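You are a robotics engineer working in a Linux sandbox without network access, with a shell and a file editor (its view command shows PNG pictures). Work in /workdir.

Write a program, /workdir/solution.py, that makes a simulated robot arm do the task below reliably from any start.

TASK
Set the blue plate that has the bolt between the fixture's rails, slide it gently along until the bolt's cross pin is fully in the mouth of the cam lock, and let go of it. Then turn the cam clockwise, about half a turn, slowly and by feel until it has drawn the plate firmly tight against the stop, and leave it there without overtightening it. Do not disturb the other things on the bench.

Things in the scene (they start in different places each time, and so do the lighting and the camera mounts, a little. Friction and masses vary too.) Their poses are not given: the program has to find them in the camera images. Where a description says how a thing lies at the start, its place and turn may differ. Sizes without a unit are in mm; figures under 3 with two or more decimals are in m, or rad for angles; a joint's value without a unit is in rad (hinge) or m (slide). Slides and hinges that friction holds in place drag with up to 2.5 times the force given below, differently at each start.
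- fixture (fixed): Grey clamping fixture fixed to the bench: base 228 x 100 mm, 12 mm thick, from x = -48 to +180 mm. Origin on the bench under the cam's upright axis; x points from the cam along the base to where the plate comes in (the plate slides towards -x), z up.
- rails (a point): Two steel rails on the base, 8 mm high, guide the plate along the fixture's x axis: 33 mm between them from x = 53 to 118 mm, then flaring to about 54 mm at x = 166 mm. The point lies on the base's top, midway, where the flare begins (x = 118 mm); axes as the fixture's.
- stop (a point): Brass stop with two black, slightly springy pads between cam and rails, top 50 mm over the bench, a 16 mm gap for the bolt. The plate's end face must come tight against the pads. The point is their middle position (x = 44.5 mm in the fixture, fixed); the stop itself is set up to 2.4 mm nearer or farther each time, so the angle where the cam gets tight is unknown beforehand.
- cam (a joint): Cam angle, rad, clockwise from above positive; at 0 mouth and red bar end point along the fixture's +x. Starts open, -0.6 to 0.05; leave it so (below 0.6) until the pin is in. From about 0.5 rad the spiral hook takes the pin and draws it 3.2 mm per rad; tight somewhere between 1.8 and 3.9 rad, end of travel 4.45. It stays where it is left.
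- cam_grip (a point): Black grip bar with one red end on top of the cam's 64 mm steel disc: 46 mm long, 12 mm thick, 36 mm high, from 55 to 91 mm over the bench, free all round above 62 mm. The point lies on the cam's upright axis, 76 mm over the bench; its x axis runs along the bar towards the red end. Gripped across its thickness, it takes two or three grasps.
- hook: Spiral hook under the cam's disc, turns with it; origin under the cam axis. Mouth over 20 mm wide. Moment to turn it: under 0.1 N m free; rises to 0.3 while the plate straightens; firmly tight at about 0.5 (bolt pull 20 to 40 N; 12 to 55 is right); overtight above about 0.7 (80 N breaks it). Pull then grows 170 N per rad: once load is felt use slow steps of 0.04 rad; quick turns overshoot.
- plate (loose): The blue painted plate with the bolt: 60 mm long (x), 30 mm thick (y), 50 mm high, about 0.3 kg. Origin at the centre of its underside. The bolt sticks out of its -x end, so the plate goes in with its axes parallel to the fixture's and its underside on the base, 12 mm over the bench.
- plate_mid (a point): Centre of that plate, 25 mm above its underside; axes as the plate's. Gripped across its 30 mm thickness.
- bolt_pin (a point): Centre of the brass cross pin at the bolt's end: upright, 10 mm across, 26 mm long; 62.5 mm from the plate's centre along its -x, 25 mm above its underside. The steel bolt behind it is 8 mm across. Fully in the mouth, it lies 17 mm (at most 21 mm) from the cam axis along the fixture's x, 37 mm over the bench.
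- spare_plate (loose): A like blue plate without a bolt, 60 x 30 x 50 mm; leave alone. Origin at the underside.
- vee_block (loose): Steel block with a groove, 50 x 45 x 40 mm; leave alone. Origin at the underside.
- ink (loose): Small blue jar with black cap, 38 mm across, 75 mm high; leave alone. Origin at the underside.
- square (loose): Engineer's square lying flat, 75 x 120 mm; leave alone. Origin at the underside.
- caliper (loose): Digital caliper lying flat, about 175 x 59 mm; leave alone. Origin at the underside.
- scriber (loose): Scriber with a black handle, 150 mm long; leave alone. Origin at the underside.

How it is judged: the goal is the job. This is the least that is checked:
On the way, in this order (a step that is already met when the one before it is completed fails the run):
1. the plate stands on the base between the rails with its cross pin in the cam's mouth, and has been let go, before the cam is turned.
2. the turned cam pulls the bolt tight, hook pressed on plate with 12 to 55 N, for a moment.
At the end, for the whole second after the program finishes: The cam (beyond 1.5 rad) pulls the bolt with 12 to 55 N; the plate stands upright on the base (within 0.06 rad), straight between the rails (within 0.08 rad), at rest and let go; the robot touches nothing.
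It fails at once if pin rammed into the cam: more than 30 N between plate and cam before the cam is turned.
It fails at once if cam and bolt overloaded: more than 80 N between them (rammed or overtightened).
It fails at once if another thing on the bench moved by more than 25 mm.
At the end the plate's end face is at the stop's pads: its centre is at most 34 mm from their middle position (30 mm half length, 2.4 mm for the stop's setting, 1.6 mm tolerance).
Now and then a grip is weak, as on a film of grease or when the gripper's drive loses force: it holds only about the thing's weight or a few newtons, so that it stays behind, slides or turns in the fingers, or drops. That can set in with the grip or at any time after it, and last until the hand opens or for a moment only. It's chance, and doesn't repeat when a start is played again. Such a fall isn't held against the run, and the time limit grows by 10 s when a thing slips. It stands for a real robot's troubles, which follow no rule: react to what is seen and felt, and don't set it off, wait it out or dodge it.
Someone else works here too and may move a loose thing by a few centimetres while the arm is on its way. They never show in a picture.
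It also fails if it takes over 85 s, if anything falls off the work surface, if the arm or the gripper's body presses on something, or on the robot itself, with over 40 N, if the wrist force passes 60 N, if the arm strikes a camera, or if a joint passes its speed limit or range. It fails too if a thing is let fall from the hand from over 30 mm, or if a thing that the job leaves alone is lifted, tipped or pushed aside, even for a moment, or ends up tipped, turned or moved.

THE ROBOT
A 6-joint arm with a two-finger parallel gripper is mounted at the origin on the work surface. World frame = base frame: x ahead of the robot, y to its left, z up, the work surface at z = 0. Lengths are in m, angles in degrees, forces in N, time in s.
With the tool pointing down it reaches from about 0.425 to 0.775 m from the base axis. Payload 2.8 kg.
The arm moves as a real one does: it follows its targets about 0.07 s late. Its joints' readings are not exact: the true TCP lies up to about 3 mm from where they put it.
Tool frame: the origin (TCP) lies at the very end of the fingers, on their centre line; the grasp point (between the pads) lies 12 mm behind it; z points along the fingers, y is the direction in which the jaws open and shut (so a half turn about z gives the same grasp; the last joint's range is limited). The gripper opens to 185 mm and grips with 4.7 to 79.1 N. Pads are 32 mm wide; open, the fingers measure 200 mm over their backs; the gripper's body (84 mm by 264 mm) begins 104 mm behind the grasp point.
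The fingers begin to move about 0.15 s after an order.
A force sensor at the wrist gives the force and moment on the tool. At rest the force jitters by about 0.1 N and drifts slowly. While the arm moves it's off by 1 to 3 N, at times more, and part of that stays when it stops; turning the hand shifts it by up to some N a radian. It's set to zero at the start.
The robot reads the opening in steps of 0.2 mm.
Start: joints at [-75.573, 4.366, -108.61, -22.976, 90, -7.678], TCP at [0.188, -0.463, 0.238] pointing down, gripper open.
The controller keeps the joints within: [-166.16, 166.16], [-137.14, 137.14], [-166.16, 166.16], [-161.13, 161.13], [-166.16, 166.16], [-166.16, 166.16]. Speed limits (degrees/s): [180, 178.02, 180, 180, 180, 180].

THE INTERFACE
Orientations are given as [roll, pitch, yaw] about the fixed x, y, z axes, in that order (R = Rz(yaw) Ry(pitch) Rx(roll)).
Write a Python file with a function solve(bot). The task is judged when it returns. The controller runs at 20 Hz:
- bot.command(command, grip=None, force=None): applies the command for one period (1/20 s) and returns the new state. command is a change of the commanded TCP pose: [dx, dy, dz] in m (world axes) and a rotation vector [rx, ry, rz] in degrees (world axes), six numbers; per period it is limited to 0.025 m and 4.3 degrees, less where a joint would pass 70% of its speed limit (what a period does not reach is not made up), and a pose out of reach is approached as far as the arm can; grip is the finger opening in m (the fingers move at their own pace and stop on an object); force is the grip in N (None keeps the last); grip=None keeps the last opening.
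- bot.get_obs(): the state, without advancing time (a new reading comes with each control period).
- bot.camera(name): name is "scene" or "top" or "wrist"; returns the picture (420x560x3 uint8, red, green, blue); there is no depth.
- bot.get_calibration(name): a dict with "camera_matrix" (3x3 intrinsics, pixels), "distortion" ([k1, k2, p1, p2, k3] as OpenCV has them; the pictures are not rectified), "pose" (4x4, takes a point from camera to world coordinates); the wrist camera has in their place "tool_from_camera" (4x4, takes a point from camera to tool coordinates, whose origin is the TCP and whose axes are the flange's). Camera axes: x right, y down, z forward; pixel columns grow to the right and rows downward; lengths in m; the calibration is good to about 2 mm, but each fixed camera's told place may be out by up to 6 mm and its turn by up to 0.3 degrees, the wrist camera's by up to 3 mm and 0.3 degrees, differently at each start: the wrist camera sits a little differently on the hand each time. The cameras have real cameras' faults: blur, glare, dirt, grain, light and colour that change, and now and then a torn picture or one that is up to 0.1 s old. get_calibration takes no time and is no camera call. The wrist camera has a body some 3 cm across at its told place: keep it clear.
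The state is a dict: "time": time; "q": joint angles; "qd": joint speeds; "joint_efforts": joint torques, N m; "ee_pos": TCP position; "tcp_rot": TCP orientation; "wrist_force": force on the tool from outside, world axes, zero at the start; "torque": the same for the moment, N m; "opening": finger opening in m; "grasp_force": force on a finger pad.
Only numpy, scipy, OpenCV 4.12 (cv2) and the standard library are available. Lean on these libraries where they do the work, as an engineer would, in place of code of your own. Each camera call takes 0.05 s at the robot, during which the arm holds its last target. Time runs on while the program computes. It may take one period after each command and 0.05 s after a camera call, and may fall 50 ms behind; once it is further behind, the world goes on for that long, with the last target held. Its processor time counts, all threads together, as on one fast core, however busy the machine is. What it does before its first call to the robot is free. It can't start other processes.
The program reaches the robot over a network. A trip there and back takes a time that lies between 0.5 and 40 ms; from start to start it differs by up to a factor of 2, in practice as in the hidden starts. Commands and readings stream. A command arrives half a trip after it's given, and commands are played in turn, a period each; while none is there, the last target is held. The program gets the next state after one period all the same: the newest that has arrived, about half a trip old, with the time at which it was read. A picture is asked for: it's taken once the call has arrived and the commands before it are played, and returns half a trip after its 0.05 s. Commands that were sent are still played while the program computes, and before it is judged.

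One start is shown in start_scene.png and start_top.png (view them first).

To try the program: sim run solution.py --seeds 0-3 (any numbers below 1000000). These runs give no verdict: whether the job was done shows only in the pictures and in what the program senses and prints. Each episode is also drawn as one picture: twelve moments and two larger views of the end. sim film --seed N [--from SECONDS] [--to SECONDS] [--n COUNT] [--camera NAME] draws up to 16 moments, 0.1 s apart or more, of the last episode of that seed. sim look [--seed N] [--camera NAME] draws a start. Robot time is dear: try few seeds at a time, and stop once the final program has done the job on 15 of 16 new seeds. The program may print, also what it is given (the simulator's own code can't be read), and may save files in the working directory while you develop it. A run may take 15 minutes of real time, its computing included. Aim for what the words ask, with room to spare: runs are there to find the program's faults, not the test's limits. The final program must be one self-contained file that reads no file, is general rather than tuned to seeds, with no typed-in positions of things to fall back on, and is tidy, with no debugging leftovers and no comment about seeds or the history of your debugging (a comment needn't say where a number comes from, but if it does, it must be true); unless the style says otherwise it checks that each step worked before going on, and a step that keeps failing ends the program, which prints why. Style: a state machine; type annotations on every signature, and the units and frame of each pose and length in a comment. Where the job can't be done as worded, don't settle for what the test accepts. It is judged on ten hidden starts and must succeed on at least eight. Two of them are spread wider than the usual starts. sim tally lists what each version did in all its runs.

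View /workdir/start_scene.png

View /workdir/start_top.png

```bash
cd /workdir; ls -la; sim --help; sim run --help; sim film --help; sim look --help; nproc; python3 -V
```

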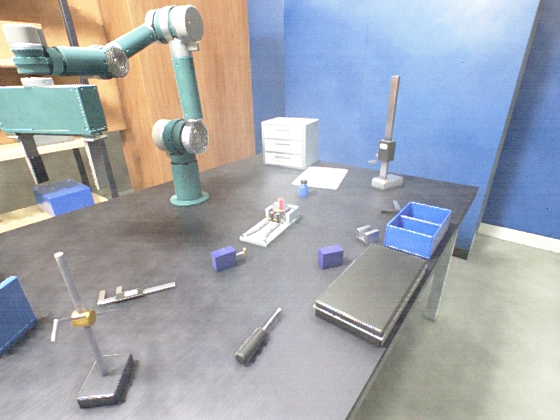

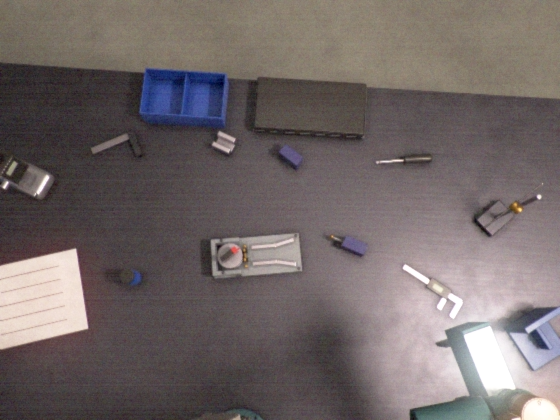

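```text
total 732
drwxr-xr-x  3 agent agent   4096 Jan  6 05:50 .
drwxr-xr-x 23 root  root    4096 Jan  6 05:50 ..
drwxr-xr-x  2 agent agent   4096 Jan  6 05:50 pics
-rw-r--r--  1 agent agent 366123 Jan  1  1970 start_scene.png
-rw-r--r--  1 agent agent 364828 Jan  1  1970 start_top.png
usage: sim [-h] {run,look,film,tally} ...

positional arguments:
  {run,look,film,tally}

options:
  -h, --help            show this help message and exit
usage: sim run [-h] [--seeds SEEDS] [--film] program

positional arguments:
  program

options:
  -h, --help     show this help message and exit
  --seeds SEEDS
  --film
usage: sim film [-h] [--seed SEED] [--from START] [--to STOP] [--n N]
                [--camera CAMERA]

options:
  -h, --help       show this help message and exit
  --seed SEED
  --from START
  --to STOP
  --n N
  --camera CAMERA
usage: sim look [-h] [--seed SEED] [--camera CAMERA]

options:
  -h, --help       show this help message and exit
  --seed SEED
  --camera CAMERA
4
Python 3.13.15
```

```bash
cd /workdir; mkdir -p dev; cat > dev/p0.py <<'E'
import numpy as np, cv2, pickle, os, time
def solve(bot):
    o=bot.get_obs(); print(o)
    d={'obs':o}
    for n in ('scene','top','wrist'):
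        c=bot.get_calibration(n); print(n,c)
        d[n]=(c,[bot.camera(n) for _ in range(3)])
    k=0
    tag='%08x'%(abs(hash(float(np.array(d['top'][0]['pose'])[0,3])))%2**32)
    print('TAG',tag, os.getcwd())
    pickle.dump(d,open('start_%s.pkl'%tag,'wb'))
E
time sim run dev/p0.py --seeds 0-1; ls -la . pics; sim tally
```

```text
seed 0: ran (1.99 s)
  peaks (forces smoothed over 0.04 s; joint_speed as a share of its limit): {'wrist_N': 0.02, 'joint_speed': 0.0}
  printed:
    {'time': 0.0, 'q': array([ -75.5736729 ,    4.39703334, -108.65805343,  -22.94542761,
             90.0001959 ,   -7.67904897]), 'qd': array([ 0.02588147, -0.01049265, -0.07266728, -0.03574623, -0.05312218,
           -0.00596145]), 'joint_efforts': array([ 3.31453917e-02, -2.75865151e+01,  1.80747297e+01, -5.43880195e+00,
           -6.19212949e-03,  1.62260512e-02]), 'ee_pos': array([ 0.18804388, -0.46277604,  0.23771953]), 'tcp_rot': array([-1.79985153e+02,  1.08649573e-01, -6.78946100e+01]), 'wrist_force': array([0., 0., 0.]), 'torque': array([-6.23532577e-05, -8.77330256e-04,  5.30706196e-04]), 'grasp_force': 0.0, 'opening': 0.18456899999999998}
    scene {'camera_matrix': array([[305.865     ,   0.        , 279.66333333],
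           [  0.        , 305.865     , 215.78833333],
           [  0.        ,   0.        ,   1.        ]]), 'distortion': array([0., 0., 0., 0., 0.]), 'pose': array([[ 0.77169147,  0.29853531, -0.56157719,  1.06705067],
           [ 0.63599375, -0.35937736,  0.68290545, -0.69907808],
           [ 0.00205326, -0.8841519 , -0.46719504,  0.49875779],
           [ 0.        ,  0.        ,  0.        ,  1.        ]])}
    top {'camera_matrix': array([[535.85      ,   0.        , 279.5       ],
           [  0.        , 535.85      , 207.28333333],
           [  0.        ,   0.        ,   1.        ]]), 'distortion': array([0.0297, 0.    , 0.    , 0.    , 0.    ]), 'pose': array([[-7.29229804e-03, -9.82184313e-01,  1.87778584e-01,
             3.11695516e-01],
           [-9.99972732e-01,  6.94379211e-03, -2.51368129e-03,
            -8.07776698e-02],
           [ 1.16500288e-03, -1.87791795e-01, -9.82208168e-01,
             1.37719272e+00],
           [ 0.00000000e+00,  0.00000000e+00,  0.00000000e+00,
             1.00000000e+00]])}
    wrist {'camera_matrix': array([[342.44   ,   0.     , 282.32625],
           [  0.     , 342.04625, 209.6225 ],
           [  0.     ,   0.     ,   1.     ]]), 'distortion': array([-5.458e-02,  6.029e-02,  8.000e-05,  9.400e-04, -1.958e-02]), 'tool_from_camera': array([[ 7.21457788e-04, -9.77953049e-01, -2.08823642e-01,
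             6.67622991e-02],
           [ 9.99999704e-01,  7.61251907e-04, -1.10193697e-04,
            -1.51028367e-02],
           [ 2.66731658e-04, -2.08823501e-01,  9.77953309e-01,
            -2.10066117e-01],
           [ 0.00000000e+00,  0.00000000e+00,  0.00000000e+00,
             1.00000000e+00]])}
    TAG b74aed00 /workdir
seed 1: ran (1.89 s)
  peaks (forces smoothed over 0.04 s; joint_speed as a share of its limit): {'wrist_N': 0.02, 'joint_speed': 0.0}
  printed:
    {'time': 0.0, 'q': array([ -75.57301011,    4.39764075, -108.65897775,  -22.94608734,
             90.00038312,   -7.67729586]), 'qd': array([-0.00824973,  0.01356747, -0.06538768, -0.01725866,  0.0418543 ,
            0.03710429]), 'joint_efforts': array([  0.04194958, -27.63975394,  18.09482387,  -5.43277259,
             0.03867205,   0.0377939 ]), 'ee_pos': array([ 0.18804929, -0.46277043,  0.23770918]), 'tcp_rot': array([-1.79984854e+02,  1.09489196e-01, -6.78957002e+01]), 'wrist_force': array([0., 0., 0.]), 'torque': array([0.01016876, 0.00677878, 0.0038317 ]), 'grasp_force': 0.0, 'opening': 0.18456899999999998}
    scene {'camera_matrix': array([[305.865     ,   0.        , 279.66333333],
           [  0.        , 305.865     , 215.78833333],
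           [  0.        ,   0.        ,   1.        ]]), 'distortion': array([0., 0., 0., 0., 0.]), 'pose': array([[ 0.78172903,  0.27267955, -0.56084363,  1.06984409],
           [ 0.62355948, -0.32943534,  0.70897527, -0.72049184],
           [ 0.00856135, -0.90394592, -0.42756109,  0.46038321],
           [ 0.        ,  0.        ,  0.        ,  1.        ]])}
    top {'camera_matrix': array([[535.85      ,   0.        , 279.5       ],
           [  0.        , 535.85      , 207.28333333],
           [  0.        ,   0.        ,   1.        ]]), 'distortion': array([0.0297, 0.    , 0.    , 0.    , 0.    ]), 'pose': array([[-1.98079758e-02, -9.80672670e-01,  1.94650351e-01,
             2.94189493e-01],
           [-9.99789743e-01,  2.04611541e-02,  1.34540503e-03,
            -7.02051216e-02],
           [-5.30217277e-03, -1.94582775e-01, -9.80871771e-01,
             1.39825211e+00],
           [ 0.00000000e+00,  0.00000000e+00,  0.00000000e+00,
             1.00000000e+00]])}
    wrist {'camera_matrix': array([[342.44   ,   0.     , 282.32625],
           [  0.     , 342.04625, 209.6225 ],
           [  0.     ,   0.     ,   1.     ]]), 'distortion': array([-5.458e-02,  6.029e-02,  8.000e-05,  9.400e-04, -1.958e-02]), 'tool_from_camera': array([[ 7.21457788e-04, -9.77953049e-01, -2.08823642e-01,
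             6.67623171e-02],
           [ 9.99999704e-01,  7.61251907e-04, -1.10193697e-04,
            -1.51023800e-02],
           [ 2.66731658e-04, -2.08823501e-01,  9.77953309e-01,
            -2.10064537e-01],
           [ 0.00000000e+00,  0.00000000e+00,  0.00000000e+00,
             1.00000000e+00]])}
    TAG 849ff400 /workdir
2 run
.:
total 13144
drwxr-xr-x  4 agent agent    4096 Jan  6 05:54 .
drwxr-xr-x 23 root  root     4096 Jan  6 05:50 ..
drwxr-xr-x  2 agent agent    4096 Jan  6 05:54 dev
drwxr-xr-x  2 agent agent    4096 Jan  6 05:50 pics
-rw-r--r--  1 agent agent 6352694 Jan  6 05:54 start_849ff400.pkl
-rw-r--r--  1 agent agent 6352694 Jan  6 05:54 start_b74aed00.pkl
-rw-r--r--  1 agent agent  366123 Jan  1  1970 start_scene.png
-rw-r--r--  1 agent agent  364828 Jan  1  1970 start_top.png

pics:
total 8
drwxr-xr-x 2 agent agent 4096 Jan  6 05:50 .
drwxr-xr-x 4 agent agent 4096 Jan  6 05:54 ..
version 1, dev/p0.py: 2 runs, on seeds 0-1; peak wrist force 0 N, highest fall 0 mm, largest shift of a thing to be left alone 0 mm
The program as it stands hasn't run.

real	0m5.359s
user	0m0.022s
sys	0m0.009s
```

```bash
cd /workdir; mv start_*.pkl dev/; for s in 0 1 2 3 4 5; do sim look --seed $s --camera top; done; sim look --seed 0 --camera wrist; ls -la pics . ; sim tally
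```

```text
picture: /workdir/pics/look_1.png
picture: /workdir/pics/look_2.png
picture: /workdir/pics/look_3.png
picture: /workdir/pics/look_4.png
picture: /workdir/pics/look_5.png
picture: /workdir/pics/look_6.png
picture: /workdir/pics/look_7.png
.:
total 736
drwxr-xr-x  4 agent agent   4096 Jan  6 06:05 .
drwxr-xr-x 23 root  root    4096 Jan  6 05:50 ..
drwxr-xr-x  2 agent agent   4096 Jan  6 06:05 dev
drwxr-xr-x  2 agent agent   4096 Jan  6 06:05 pics
-rw-r--r--  1 agent agent 366123 Jan  1  1970 start_scene.png
-rw-r--r--  1 agent agent 364828 Jan  1  1970 start_top.png

pics:
total 2152
drwxr-xr-x 2 agent agent   4096 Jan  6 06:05 .
drwxr-xr-x 4 agent agent   4096 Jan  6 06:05 ..
-rw-r--r-- 1 agent agent 273731 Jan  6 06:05 look_1.png
-rw-r--r-- 1 agent agent 273726 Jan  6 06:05 look_2.png
-rw-r--r-- 1 agent agent 375239 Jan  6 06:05 look_3.png
-rw-r--r-- 1 agent agent 293532 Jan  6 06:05 look_4.png
-rw-r--r-- 1 agent agent 277381 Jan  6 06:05 look_5.png
-rw-r--r-- 1 agent agent 263967 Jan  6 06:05 look_6.png
-rw-r--r-- 1 agent agent 430060 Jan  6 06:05 look_7.png
version 1, dev/p0.py: 2 runs, on seeds 0-1; peak wrist force 0 N, highest fall 0 mm, largest shift of a thing to be left alone 0 mm
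The program as it stands hasn't run.
```

```bash
cd /workdir; python3 -c "
import cv2,numpy as np
I=[cv2.imread(f'pics/look_{i}.png') for i in range(1,7)];print(I[0].shape)
cv2.imwrite('dev/m.png',np.vstack([np.hstack(I[:3]),np.hstack(I[3:])]))"
```

View /workdir/dev/m.png

```text
(420, 560, 3)
```

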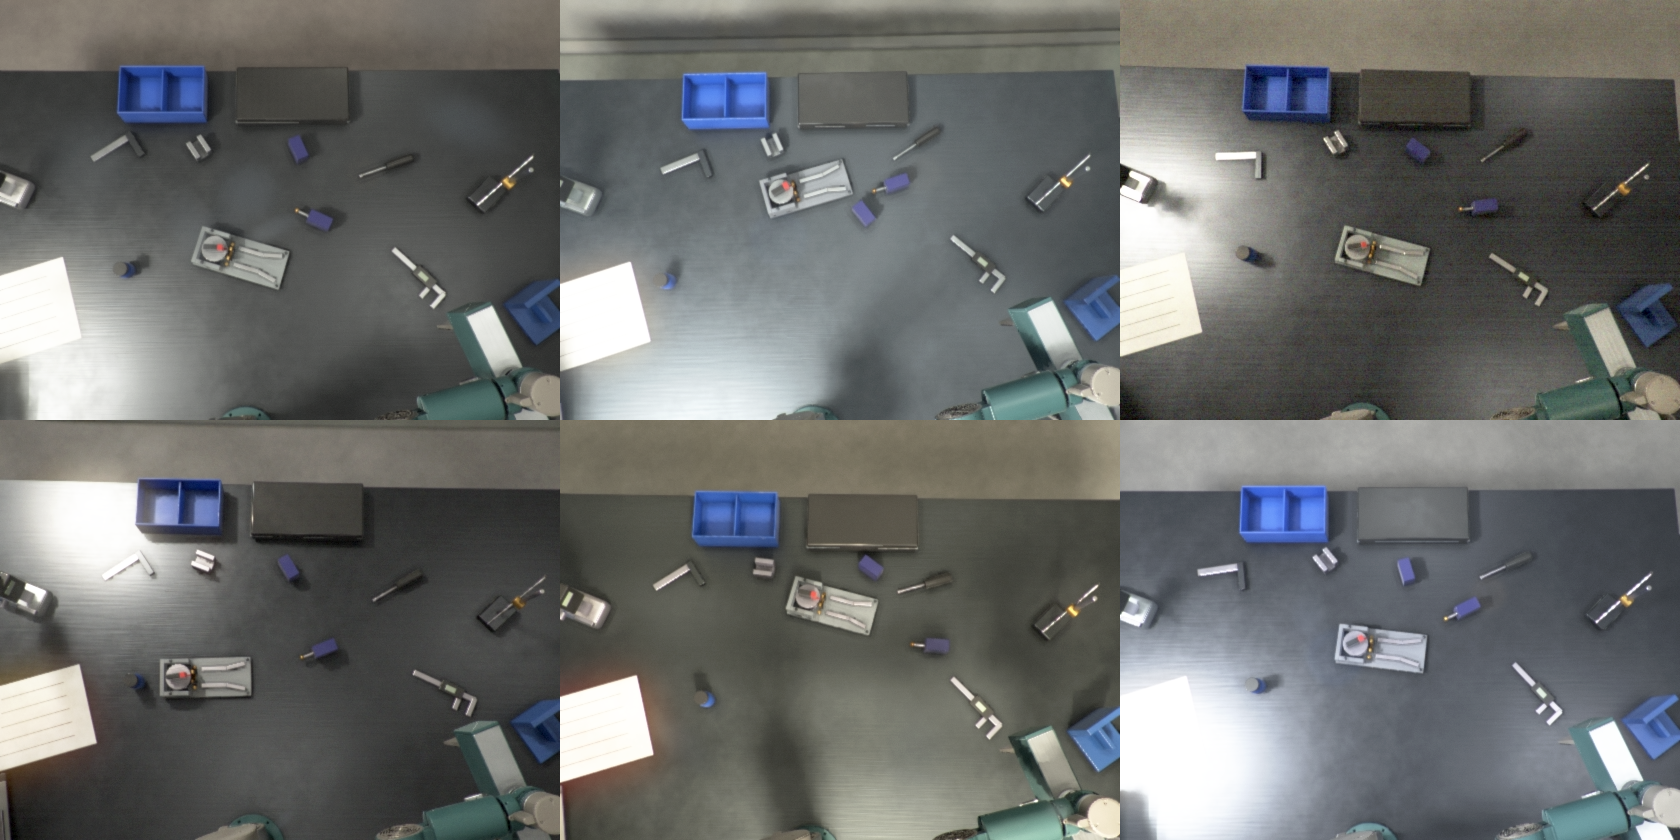

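```bash
cd /workdir; cat > dev/p1.py <<'E'
import numpy as np, cv2, pickle
from scipy.spatial.transform import Rotation as Ro
def back(c,T,uv,z):
    n=cv2.undistortPoints(np.array(uv,float).reshape(-1,1,2),c['camera_matrix'],c['distortion']).reshape(-1,2)
    d=np.c_[n,np.ones(len(n))]@T[:3,:3].T
    return T[:3,3]+d*((z-T[2,3])/d[:,2:])
def solve(bot):
    o=bot.get_obs(); S={'p':o['ee_pos'].copy(),'R':Ro.from_euler('xyz',o['tcp_rot'],degrees=True)}
    def move(p,yaw,T):
        R=Ro.from_euler('xyz',[180,0,yaw],degrees=True); dp=np.array(p)-S['p']; dr=(R*S['R'].inv()).as_rotvec(degrees=True)
        u=np.linspace(0,1,int(T*20)+1); s=np.diff(u**3*(10-15*u+6*u*u))
        for k in s: bot.command(np.r_[dp*k,dr*k])
        for _ in range(6): o=bot.command(np.zeros(6))
        S['p']=np.array(p);S['R']=R
        print(np.round(p,4),o['ee_pos'].round(4),o['tcp_rot'].round(2),o['q'].round(0),o['wrist_force'].round(2),o['torque'].round(3))
    cal={n:bot.get_calibration(n) for n in('top','scene','wrist')}
    d={'cal':cal,'top':[bot.camera('top') for _ in range(3)],'scene':[bot.camera('scene') for _ in range(3)],'w':[]}
    im=np.median(d['top'],0).astype(np.uint8); c=cal['top']
    lab=cv2.GaussianBlur(cv2.cvtColor(im,cv2.COLOR_RGB2LAB).astype(np.float32),(0,0),1.5)
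    v,u=np.mgrid[:420,:560]; W=back(c,c['pose'],np.c_[u.ravel(),v.ravel()],.05).reshape(420,560,3)
    ok=(np.abs(W[...,1])<.35)&(W[...,0]>.3)&(W[...,0]<.76)
    a=np.where(ok&(lab[...,2]>128),lab[...,1],0); i=np.unravel_index(a.argmax(),a.shape); red=back(c,c['pose'],[i[1],i[0]],.091)[0]
    n,l,st,ce=cv2.connectedComponentsWithStats((ok&(lab[...,2]<110)&(lab[...,1]>136)).astype(np.uint8))
    P=[back(c,c['pose'],ce[k],.04)[0] for k in range(1,n) if 170<st[k,4]<700]
    print(red,P)
    def shot(name):
        d['w'].append((name,[bot.camera('wrist') for _ in range(3)],bot.get_obs()))
    for k,p in enumerate(sorted(P,key=lambda p:p[1])[:2]):
        move([p[0],p[1],.22],-90,2); shot('p%d'%k)
        move([p[0],p[1],.11],-90,1); shot('p%d'%k)
        move([p[0],p[1],.2],-90,1)
    move([red[0],red[1]-.05,.2],-90,2); shot('f')
    move([red[0],red[1]-.05,.11],-90,1); shot('f')
    move([red[0],red[1]-.05,.11],0,2); shot('f')
    move([red[0],red[1]-.05,.11],90,2); shot('f')
    move([red[0],red[1]+.015,.11],90,1); shot('f')
    pickle.dump(d,open('dev/sv_%d.pkl'%(c['pose'][0,3]*1e5),'wb'))
E
sim run dev/p1.py --seeds 0-3; ls dev pics
```

```text
seed 0: ran (23.25 s, 0.09 s of it while the program computed)
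  peaks (forces smoothed over 0.04 s; joint_speed as a share of its limit): {'wrist_N': 1.79, 'joint_speed': 0.47}
  printed:
    [0.46125176 0.06232207 0.091     ] [array([ 0.72538092, -0.13251152,  0.04      ]), array([ 0.53591657, -0.18475733,  0.04      ])]
    [ 0.5359 -0.1848  0.22  ] [ 0.5359 -0.1853  0.221 ] [-1.7998e+02 -1.1000e-01 -9.0010e+01] [-26.  16. -99. -24.  90.  64.] [ 0.97 -0.37 -0.18] [-0.006 -0.02   0.013]
    [ 0.5359 -0.1848  0.11  ] [ 0.5362 -0.1855  0.1105] [ 1.7996e+02 -9.0000e-02 -9.0020e+01] [ -26.   26. -110.  -46.   90.   64.] [ 0.8  -0.09 -0.2 ] [ 0.009 -0.027  0.005]
    [ 0.5359 -0.1848  0.2   ] [ 0.5357 -0.1849  0.2006] [ 1.7997e+02 -1.0000e-01 -8.9990e+01] [ -26.   17. -101.  -28.   90.   64.] [ 0.93 -0.3  -0.1 ] [ 0.001 -0.018 -0.006]
    [ 0.7254 -0.1325  0.22  ] [ 0.7255 -0.1329  0.2207] [ 1.7997e+02 -1.3000e-01 -8.9990e+01] [-16.  43. -54.  -6.  90.  74.] [ 0.88 -0.17  0.09] [-0.008 -0.042  0.001]
    [ 0.7254 -0.1325  0.11  ] [ 0.7259 -0.133   0.1111] [-1.7998e+02 -1.4000e-01 -8.9990e+01] [-16.  48. -67. -25.  90.  74.] [ 0.55 -0.43 -0.  ] [-0.014 -0.025  0.01 ]
    [ 0.7254 -0.1325  0.2   ] [ 0.7252 -0.1328  0.2   ] [ 1.7991e+02 -1.1000e-01 -8.9990e+01] [-16.  43. -57. -10.  90.  74.] [ 0.58 -0.32 -0.38] [-0.013 -0.031  0.008]
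    [0.4613 0.0123 0.2   ] [0.4617 0.0116 0.2011] [-1.7999e+02 -1.3000e-01 -9.0020e+01] [  -7.    1. -121.  -32.   90.   83.] [ 0.71 -0.49 -0.15] [-0.016 -0.016  0.005]
    [0.4613 0.0123 0.11  ] [0.4613 0.0119 0.111 ] [-1.7998e+02 -1.1000e-01 -9.0000e+01] [  -7.   13. -131.  -55.   90.   83.] [ 1.07 -0.28 -0.11] [ 0.001 -0.033  0.006]
    [0.4613 0.0123 0.11  ] [0.4614 0.0124 0.1108] [ 1.7998e+02 -1.1000e-01  6.0000e-02] [  -7.   13. -132.  -55.   90.   -7.] [-2.76 -1.42 -0.25] [-0.04   0.091  0.02 ]
    [0.4613 0.0123 0.11  ] [0.4606 0.012  0.1101] [-1.7994e+02 -1.2000e-01  9.0010e+01] [  -7.   13. -132.  -55.   90.  -97.] [-1.69 -4.44  0.27] [-0.123  0.069  0.05 ]
    [0.4613 0.0773 0.11  ] [0.4613 0.0772 0.1108] [ 1.7999e+02 -1.1000e-01  9.0030e+01] [   1.   14. -130.  -55.   90.  -89.] [-1.8  -4.39 -0.2 ] [-0.13   0.056  0.04 ]
seed 1: ran (22.85 s, 0.08 s of it while the program computed)
  peaks (forces smoothed over 0.04 s; joint_speed as a share of its limit): {'wrist_N': 1.68, 'joint_speed': 0.47}
  printed:
    [0.61343254 0.06713566 0.091     ] [array([ 0.62828213, -0.218573  ,  0.04      ]), array([ 0.54917172, -0.12929993,  0.04      ])]
    [ 0.6283 -0.2186  0.22  ] [ 0.6282 -0.219   0.2212] [-1.7997e+02 -1.1000e-01 -9.0010e+01] [-25.  30. -76. -16.  90.  65.] [-0.76 -0.06 -0.03] [-0.006 -0.003 -0.005]
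    [ 0.6283 -0.2186  0.11  ] [ 0.6286 -0.2192  0.1106] [ 1.7998e+02 -1.0000e-01 -9.0010e+01] [-25.  38. -87. -35.  90.  65.] [-0.52 -0.08 -0.02] [ 0.015  0.002 -0.006]
    [ 0.6283 -0.2186  0.2   ] [ 0.628  -0.2189  0.2003] [ 1.7994e+02 -8.0000e-02 -9.0010e+01] [-25.  31. -79. -20.  90.  65.] [-0.88 -0.11 -0.28] [-0.001  0.008 -0.011]
    [ 0.5492 -0.1293  0.22  ] [ 0.5492 -0.1299  0.2207] [ 1.7997e+02 -1.3000e-01 -9.0000e+01] [-20.  15. -99. -24.  90.  70.] [-0.18 -0.17  0.1 ] [-0.018  0.002  0.006]
    [ 0.5492 -0.1293  0.11  ] [ 0.5493 -0.1299  0.1116] [-1.7994e+02 -1.6000e-01 -9.0000e+01] [ -20.   25. -111.  -47.   90.   70.] [-0.47 -0.02  0.15] [ 0.01   0.003 -0.015]
    [ 0.5492 -0.1293  0.2   ] [ 0.5488 -0.1297  0.1996] [ 1.7987e+02 -9.0000e-02 -9.0000e+01] [ -20.   17. -102.  -28.   90.   70.] [-0.28 -0.12 -0.05] [ 0.011 -0.022 -0.003]
    [0.6134 0.0171 0.2   ] [0.6136 0.0166 0.2008] [ 1.7999e+02 -1.0000e-01 -9.0010e+01] [ -5.  24. -91. -25.  90.  85.] [-0.47 -0.39  0.18] [-0.001 -0.01  -0.005]
    [0.6134 0.0171 0.11  ] [0.6138 0.0166 0.1106] [ 1.7998e+02 -1.0000e-01 -9.0010e+01] [  -5.   31. -100.  -41.   90.   85.] [-0.52  0.03  0.27] [-0.005  0.006 -0.005]
    [0.6134 0.0171 0.11  ] [0.6135 0.0173 0.1106] [ 1.7997e+02 -1.0000e-01  6.0000e-02] [  -5.   31. -100.  -42.   90.   -5.] [ 0.72  1.87 -0.21] [ 0.025 -0.02   0.03 ]
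    [0.6134 0.0171 0.11  ] [0.6128 0.0168 0.1101] [-1.7995e+02 -1.1000e-01  9.0010e+01] [  -5.   31. -100.  -42.   90.  -95.] [-1.52  2.96  0.01] [ 0.046 -0.001  0.03 ]
    [0.6134 0.0821 0.11  ] [0.6136 0.082  0.1109] [ 1.7997e+02 -1.1000e-01  9.0030e+01] [  1.  32. -99. -41.  90. -89.] [-1.43  2.99 -0.07] [0.043 0.    0.021]
seed 2: ran (17.56 s, 0.07 s of it while the program computed)
  peaks (forces smoothed over 0.04 s; joint_speed as a share of its limit): {'wrist_N': 1.66, 'joint_speed': 0.47}
  printed:
    [0.46792924 0.00687961 0.091     ] [array([ 0.73064479, -0.12670073,  0.04      ])]
    [ 0.7306 -0.1267  0.22  ] [ 0.6981 -0.147   0.2225] [-1.7996e+02 -1.1000e-01 -8.9980e+01] [-17.  38. -62. -10.  90.  73.] [ 0.01 -0.21 -0.14] [ 0.009 -0.003  0.016]
    [ 0.7306 -0.1267  0.11  ] [ 0.6986 -0.1472  0.1118] [ 1.7999e+02 -1.1000e-01 -8.9990e+01] [-17.  44. -74. -29.  90.  73.] [ 0.21 -0.53  0.18] [ 0.011 -0.002  0.011]
    [ 0.7306 -0.1267  0.2   ] [ 0.698  -0.147   0.2014] [ 1.7994e+02 -9.0000e-02 -8.9990e+01] [-17.  39. -65. -14.  90.  73.] [-0.19 -0.21  0.08] [0.023 0.    0.009]
    [ 0.4679 -0.0431  0.2   ] [ 0.4358 -0.0639  0.2021] [-1.7999e+02 -1.3000e-01 -9.0000e+01] [ -17.   -2. -124.  -32.   90.   73.] [-0.07 -0.39  0.03] [ 0.014 -0.004  0.006]
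    [ 0.4679 -0.0431  0.11  ] [ 0.4355 -0.0637  0.1121] [-1.7998e+02 -1.4000e-01 -9.0000e+01] [ -17.   11. -135.  -56.   90.   73.] [-0.16 -0.34  0.16] [0.01  0.007 0.014]
    [ 0.4679 -0.0431  0.11  ] [ 0.4357 -0.0631  0.1118] [ 1.7998e+02 -9.0000e-02  7.0000e-02] [ -17.   11. -135.  -56.   90.  -17.] [0.05 0.4  0.06] [ 0.011 -0.    -0.011]
    [ 0.4679 -0.0431  0.11  ] [ 0.4346 -0.0633  0.1109] [-1.799e+02 -1.400e-01  9.001e+01] [ -17.   11. -135.  -56.   90. -107.] [-0.97  0.73 -0.09] [ 0.025 -0.014  0.008]
    [0.4679 0.0219 0.11  ] [0.4356 0.0016 0.1118] [ 1.800e+02 -1.100e-01  9.004e+01] [  -9.   10. -136.  -56.   90.  -99.] [-1.14  0.67 -0.02] [ 0.02  -0.02   0.007]
seed 3: ran (22.83 s, 0.08 s of it while the program computed)
  peaks (forces smoothed over 0.04 s; joint_speed as a share of its limit): {'wrist_N': 1.77, 'joint_speed': 0.47}; upsets: ['plate was moved 25 mm at 1.6 s']
  printed:
    [0.41724039 0.17703374 0.091     ] [array([ 0.70954933, -0.07804887,  0.04      ]), array([ 0.4981228 , -0.17541898,  0.04      ])]
    [ 0.4981 -0.1754  0.22  ] [ 0.4984 -0.1761  0.2212] [-1.7992e+02 -1.5000e-01 -9.0010e+01] [ -27.   10. -106.  -26.   90.   63.] [-0.22 -0.39 -0.45] [ 0.008  0.005 -0.002]
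    [ 0.4981 -0.1754  0.11  ] [ 0.4984 -0.1761  0.1104] [ 1.7995e+02 -9.0000e-02 -9.0010e+01] [ -27.   21. -118.  -50.   90.   63.] [ 0.04 -0.1  -0.16] [ 0.002  0.006 -0.005]
    [ 0.4981 -0.1754  0.2   ] [ 0.498  -0.1756  0.2007] [ 1.7998e+02 -1.1000e-01 -8.9990e+01] [ -27.   11. -109.  -30.   90.   63.] [ 0.37 -0.12 -0.12] [-0.011 -0.008  0.012]
    [ 0.7095 -0.078   0.22  ] [ 0.7097 -0.0783  0.2207] [ 1.7997e+02 -1.3000e-01 -8.9980e+01] [-12.  38. -62. -10.  90.  78.] [ 0.09 -0.26 -0.31] [ 0.014 -0.002  0.01 ]
    [ 0.7095 -0.078   0.11  ] [ 0.7101 -0.0784  0.1111] [-1.7998e+02 -1.4000e-01 -8.9980e+01] [-12.  44. -74. -29.  90.  78.] [-0.09 -0.32 -0.07] [ 0.003 -0.017 -0.002]
    [ 0.7095 -0.078   0.2   ] [ 0.7093 -0.0782  0.2001] [ 1.7992e+02 -1.1000e-01 -8.9980e+01] [-12.  39. -65. -14.  90.  78.] [ 0.07 -0.21 -0.18] [ 0.011 -0.006  0.004]
    [0.4172 0.127  0.2   ] [0.4177 0.1262 0.201 ] [-1.800e+02 -1.300e-01 -9.004e+01] [   8.   -3. -124.  -32.   90.   98.] [ 0.15 -0.33 -0.18] [ 0.008 -0.003 -0.003]
    [0.4172 0.127  0.11  ] [0.4172 0.1266 0.1112] [-1.7997e+02 -1.0000e-01 -8.9990e+01] [   8.   10. -136.  -56.   90.   98.] [-0.49 -0.23 -0.61] [0.004 0.008 0.005]
    [0.4172 0.127  0.11  ] [0.4173 0.127  0.1108] [ 1.7998e+02 -1.1000e-01  5.0000e-02] [   8.   10. -136.  -57.   90.    8.] [-0.4   0.21 -0.1 ] [ 0.024 -0.004 -0.007]
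    [0.4172 0.127  0.11  ] [0.417  0.1265 0.1104] [ 1.800e+02 -1.100e-01  9.001e+01] [   8.   10. -136.  -57.   90.  -82.] [-0.63 -0.73 -0.26] [ 0.015 -0.002  0.02 ]
    [0.4172 0.192  0.11  ] [0.4173 0.1919 0.1107] [ 1.7999e+02 -1.1000e-01  9.0030e+01] [  16.   13. -132.  -55.   90.  -74.] [-0.7  -0.74 -0.14] [ 0.023  0.014 -0.003]
seed 0 drawn, picture: /workdir/pics/film_6_0.png
seed 1 drawn, picture: /workdir/pics/film_6_1.png
seed 2 drawn, picture: /workdir/pics/film_6_2.png
seed 3 drawn, picture: /workdir/pics/film_6_3.png
4 run
dev:
m.png
p0.py
p1.py
start_849ff400.pkl
start_b74aed00.pkl
sv_29418.pkl
sv_30561.pkl
sv_31169.pkl
sv_31864.pkl

pics:
film_6_0.png
film_6_1.png
film_6_2.png
film_6_3.png
look_1.png
look_2.png
look_3.png
look_4.png
look_5.png
look_6.png
look_7.png
```

```bash
cd /workdir; cat > dev/mont.py <<'E'
import cv2,numpy as np
def mont(I,cols,path):
    I=list(I)
    while len(I)%cols: I.append(np.zeros_like(I[0]))
    cv2.imwrite(path,np.vstack([np.hstack(I[i:i+cols]) for i in range(0,len(I),cols)])[...,::-1])
E
cd dev; mv sv_31169.pkl sv0.pkl; mv sv_29418.pkl sv1.pkl; python3 -c "
import pickle,os
from mont import *
for f in ('sv_30561.pkl','sv_31864.pkl'):
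    os.rename(f,'sv2.pkl' if len(pickle.load(open(f,'rb'))['w'])==7 else 'sv3.pkl')
d=pickle.load(open('sv0.pkl','rb'))
mont([w[1][0] for w in d['w']],3,'m.png')"
```

View /workdir/dev/m.png

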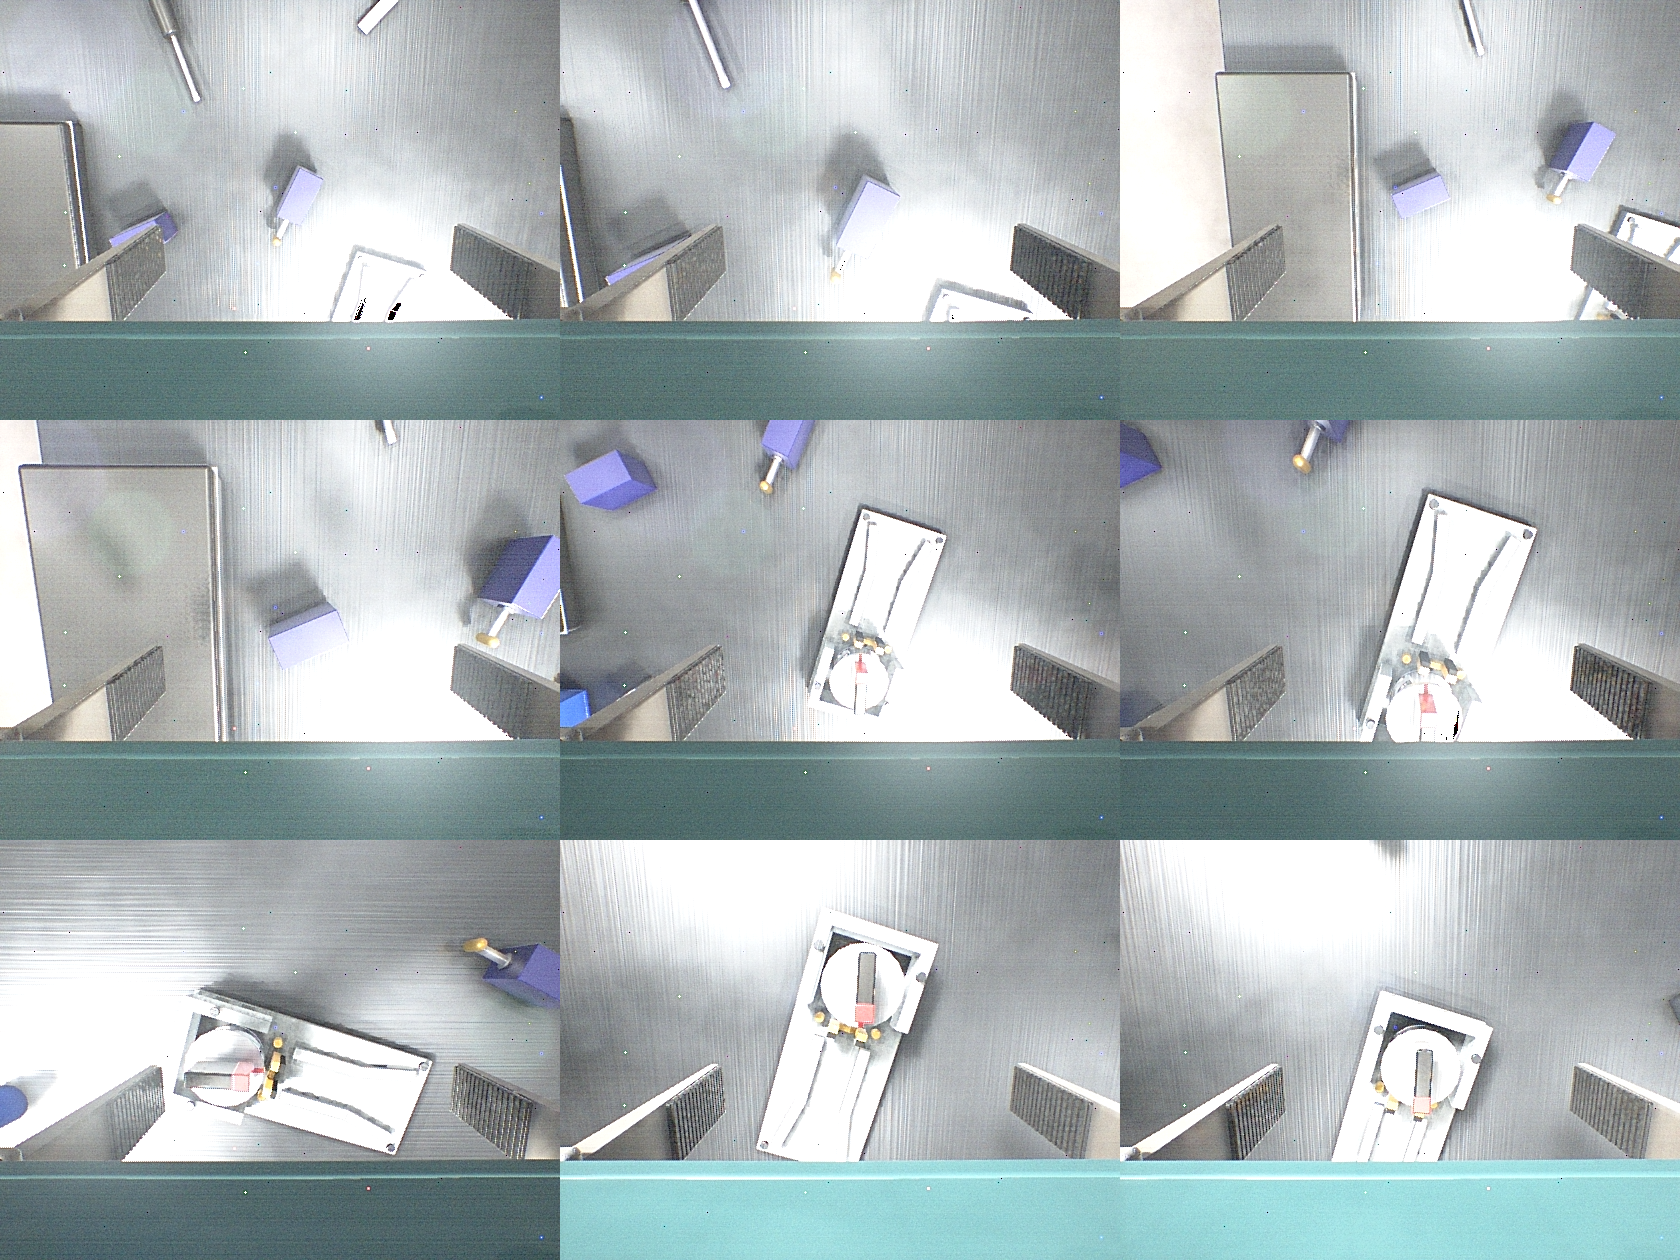

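```bash
cd /workdir/dev; python3 -c "
import pickle,os
from mont import *
I=[];Z=[]
for s in (1,2,3):
    d=pickle.load(open(f'sv{s}.pkl','rb'))
    I+=[d['w'][k][1][2] for k in (1,-4,-2)]
mont(I,3,'m.png')
for s,k,u,v in ((0,-2,290,190),(1,-2,300,190),(3,-2,300,190),(3,-3,260,230),(1,-3,260,230),(2,-2,230,170)):
    d=pickle.load(open(f'sv{s}.pkl','rb'))
    im=np.mean(d['w'][k][1],0).astype(np.uint8)
    Z.append(cv2.resize(im[v-110:v+110,u-100:u+100],None,fx=3,fy=3,interpolation=cv2.INTER_CUBIC))
mont(Z,3,'z.png')"
```

View /workdir/dev/m.png

View /workdir/dev/z.png

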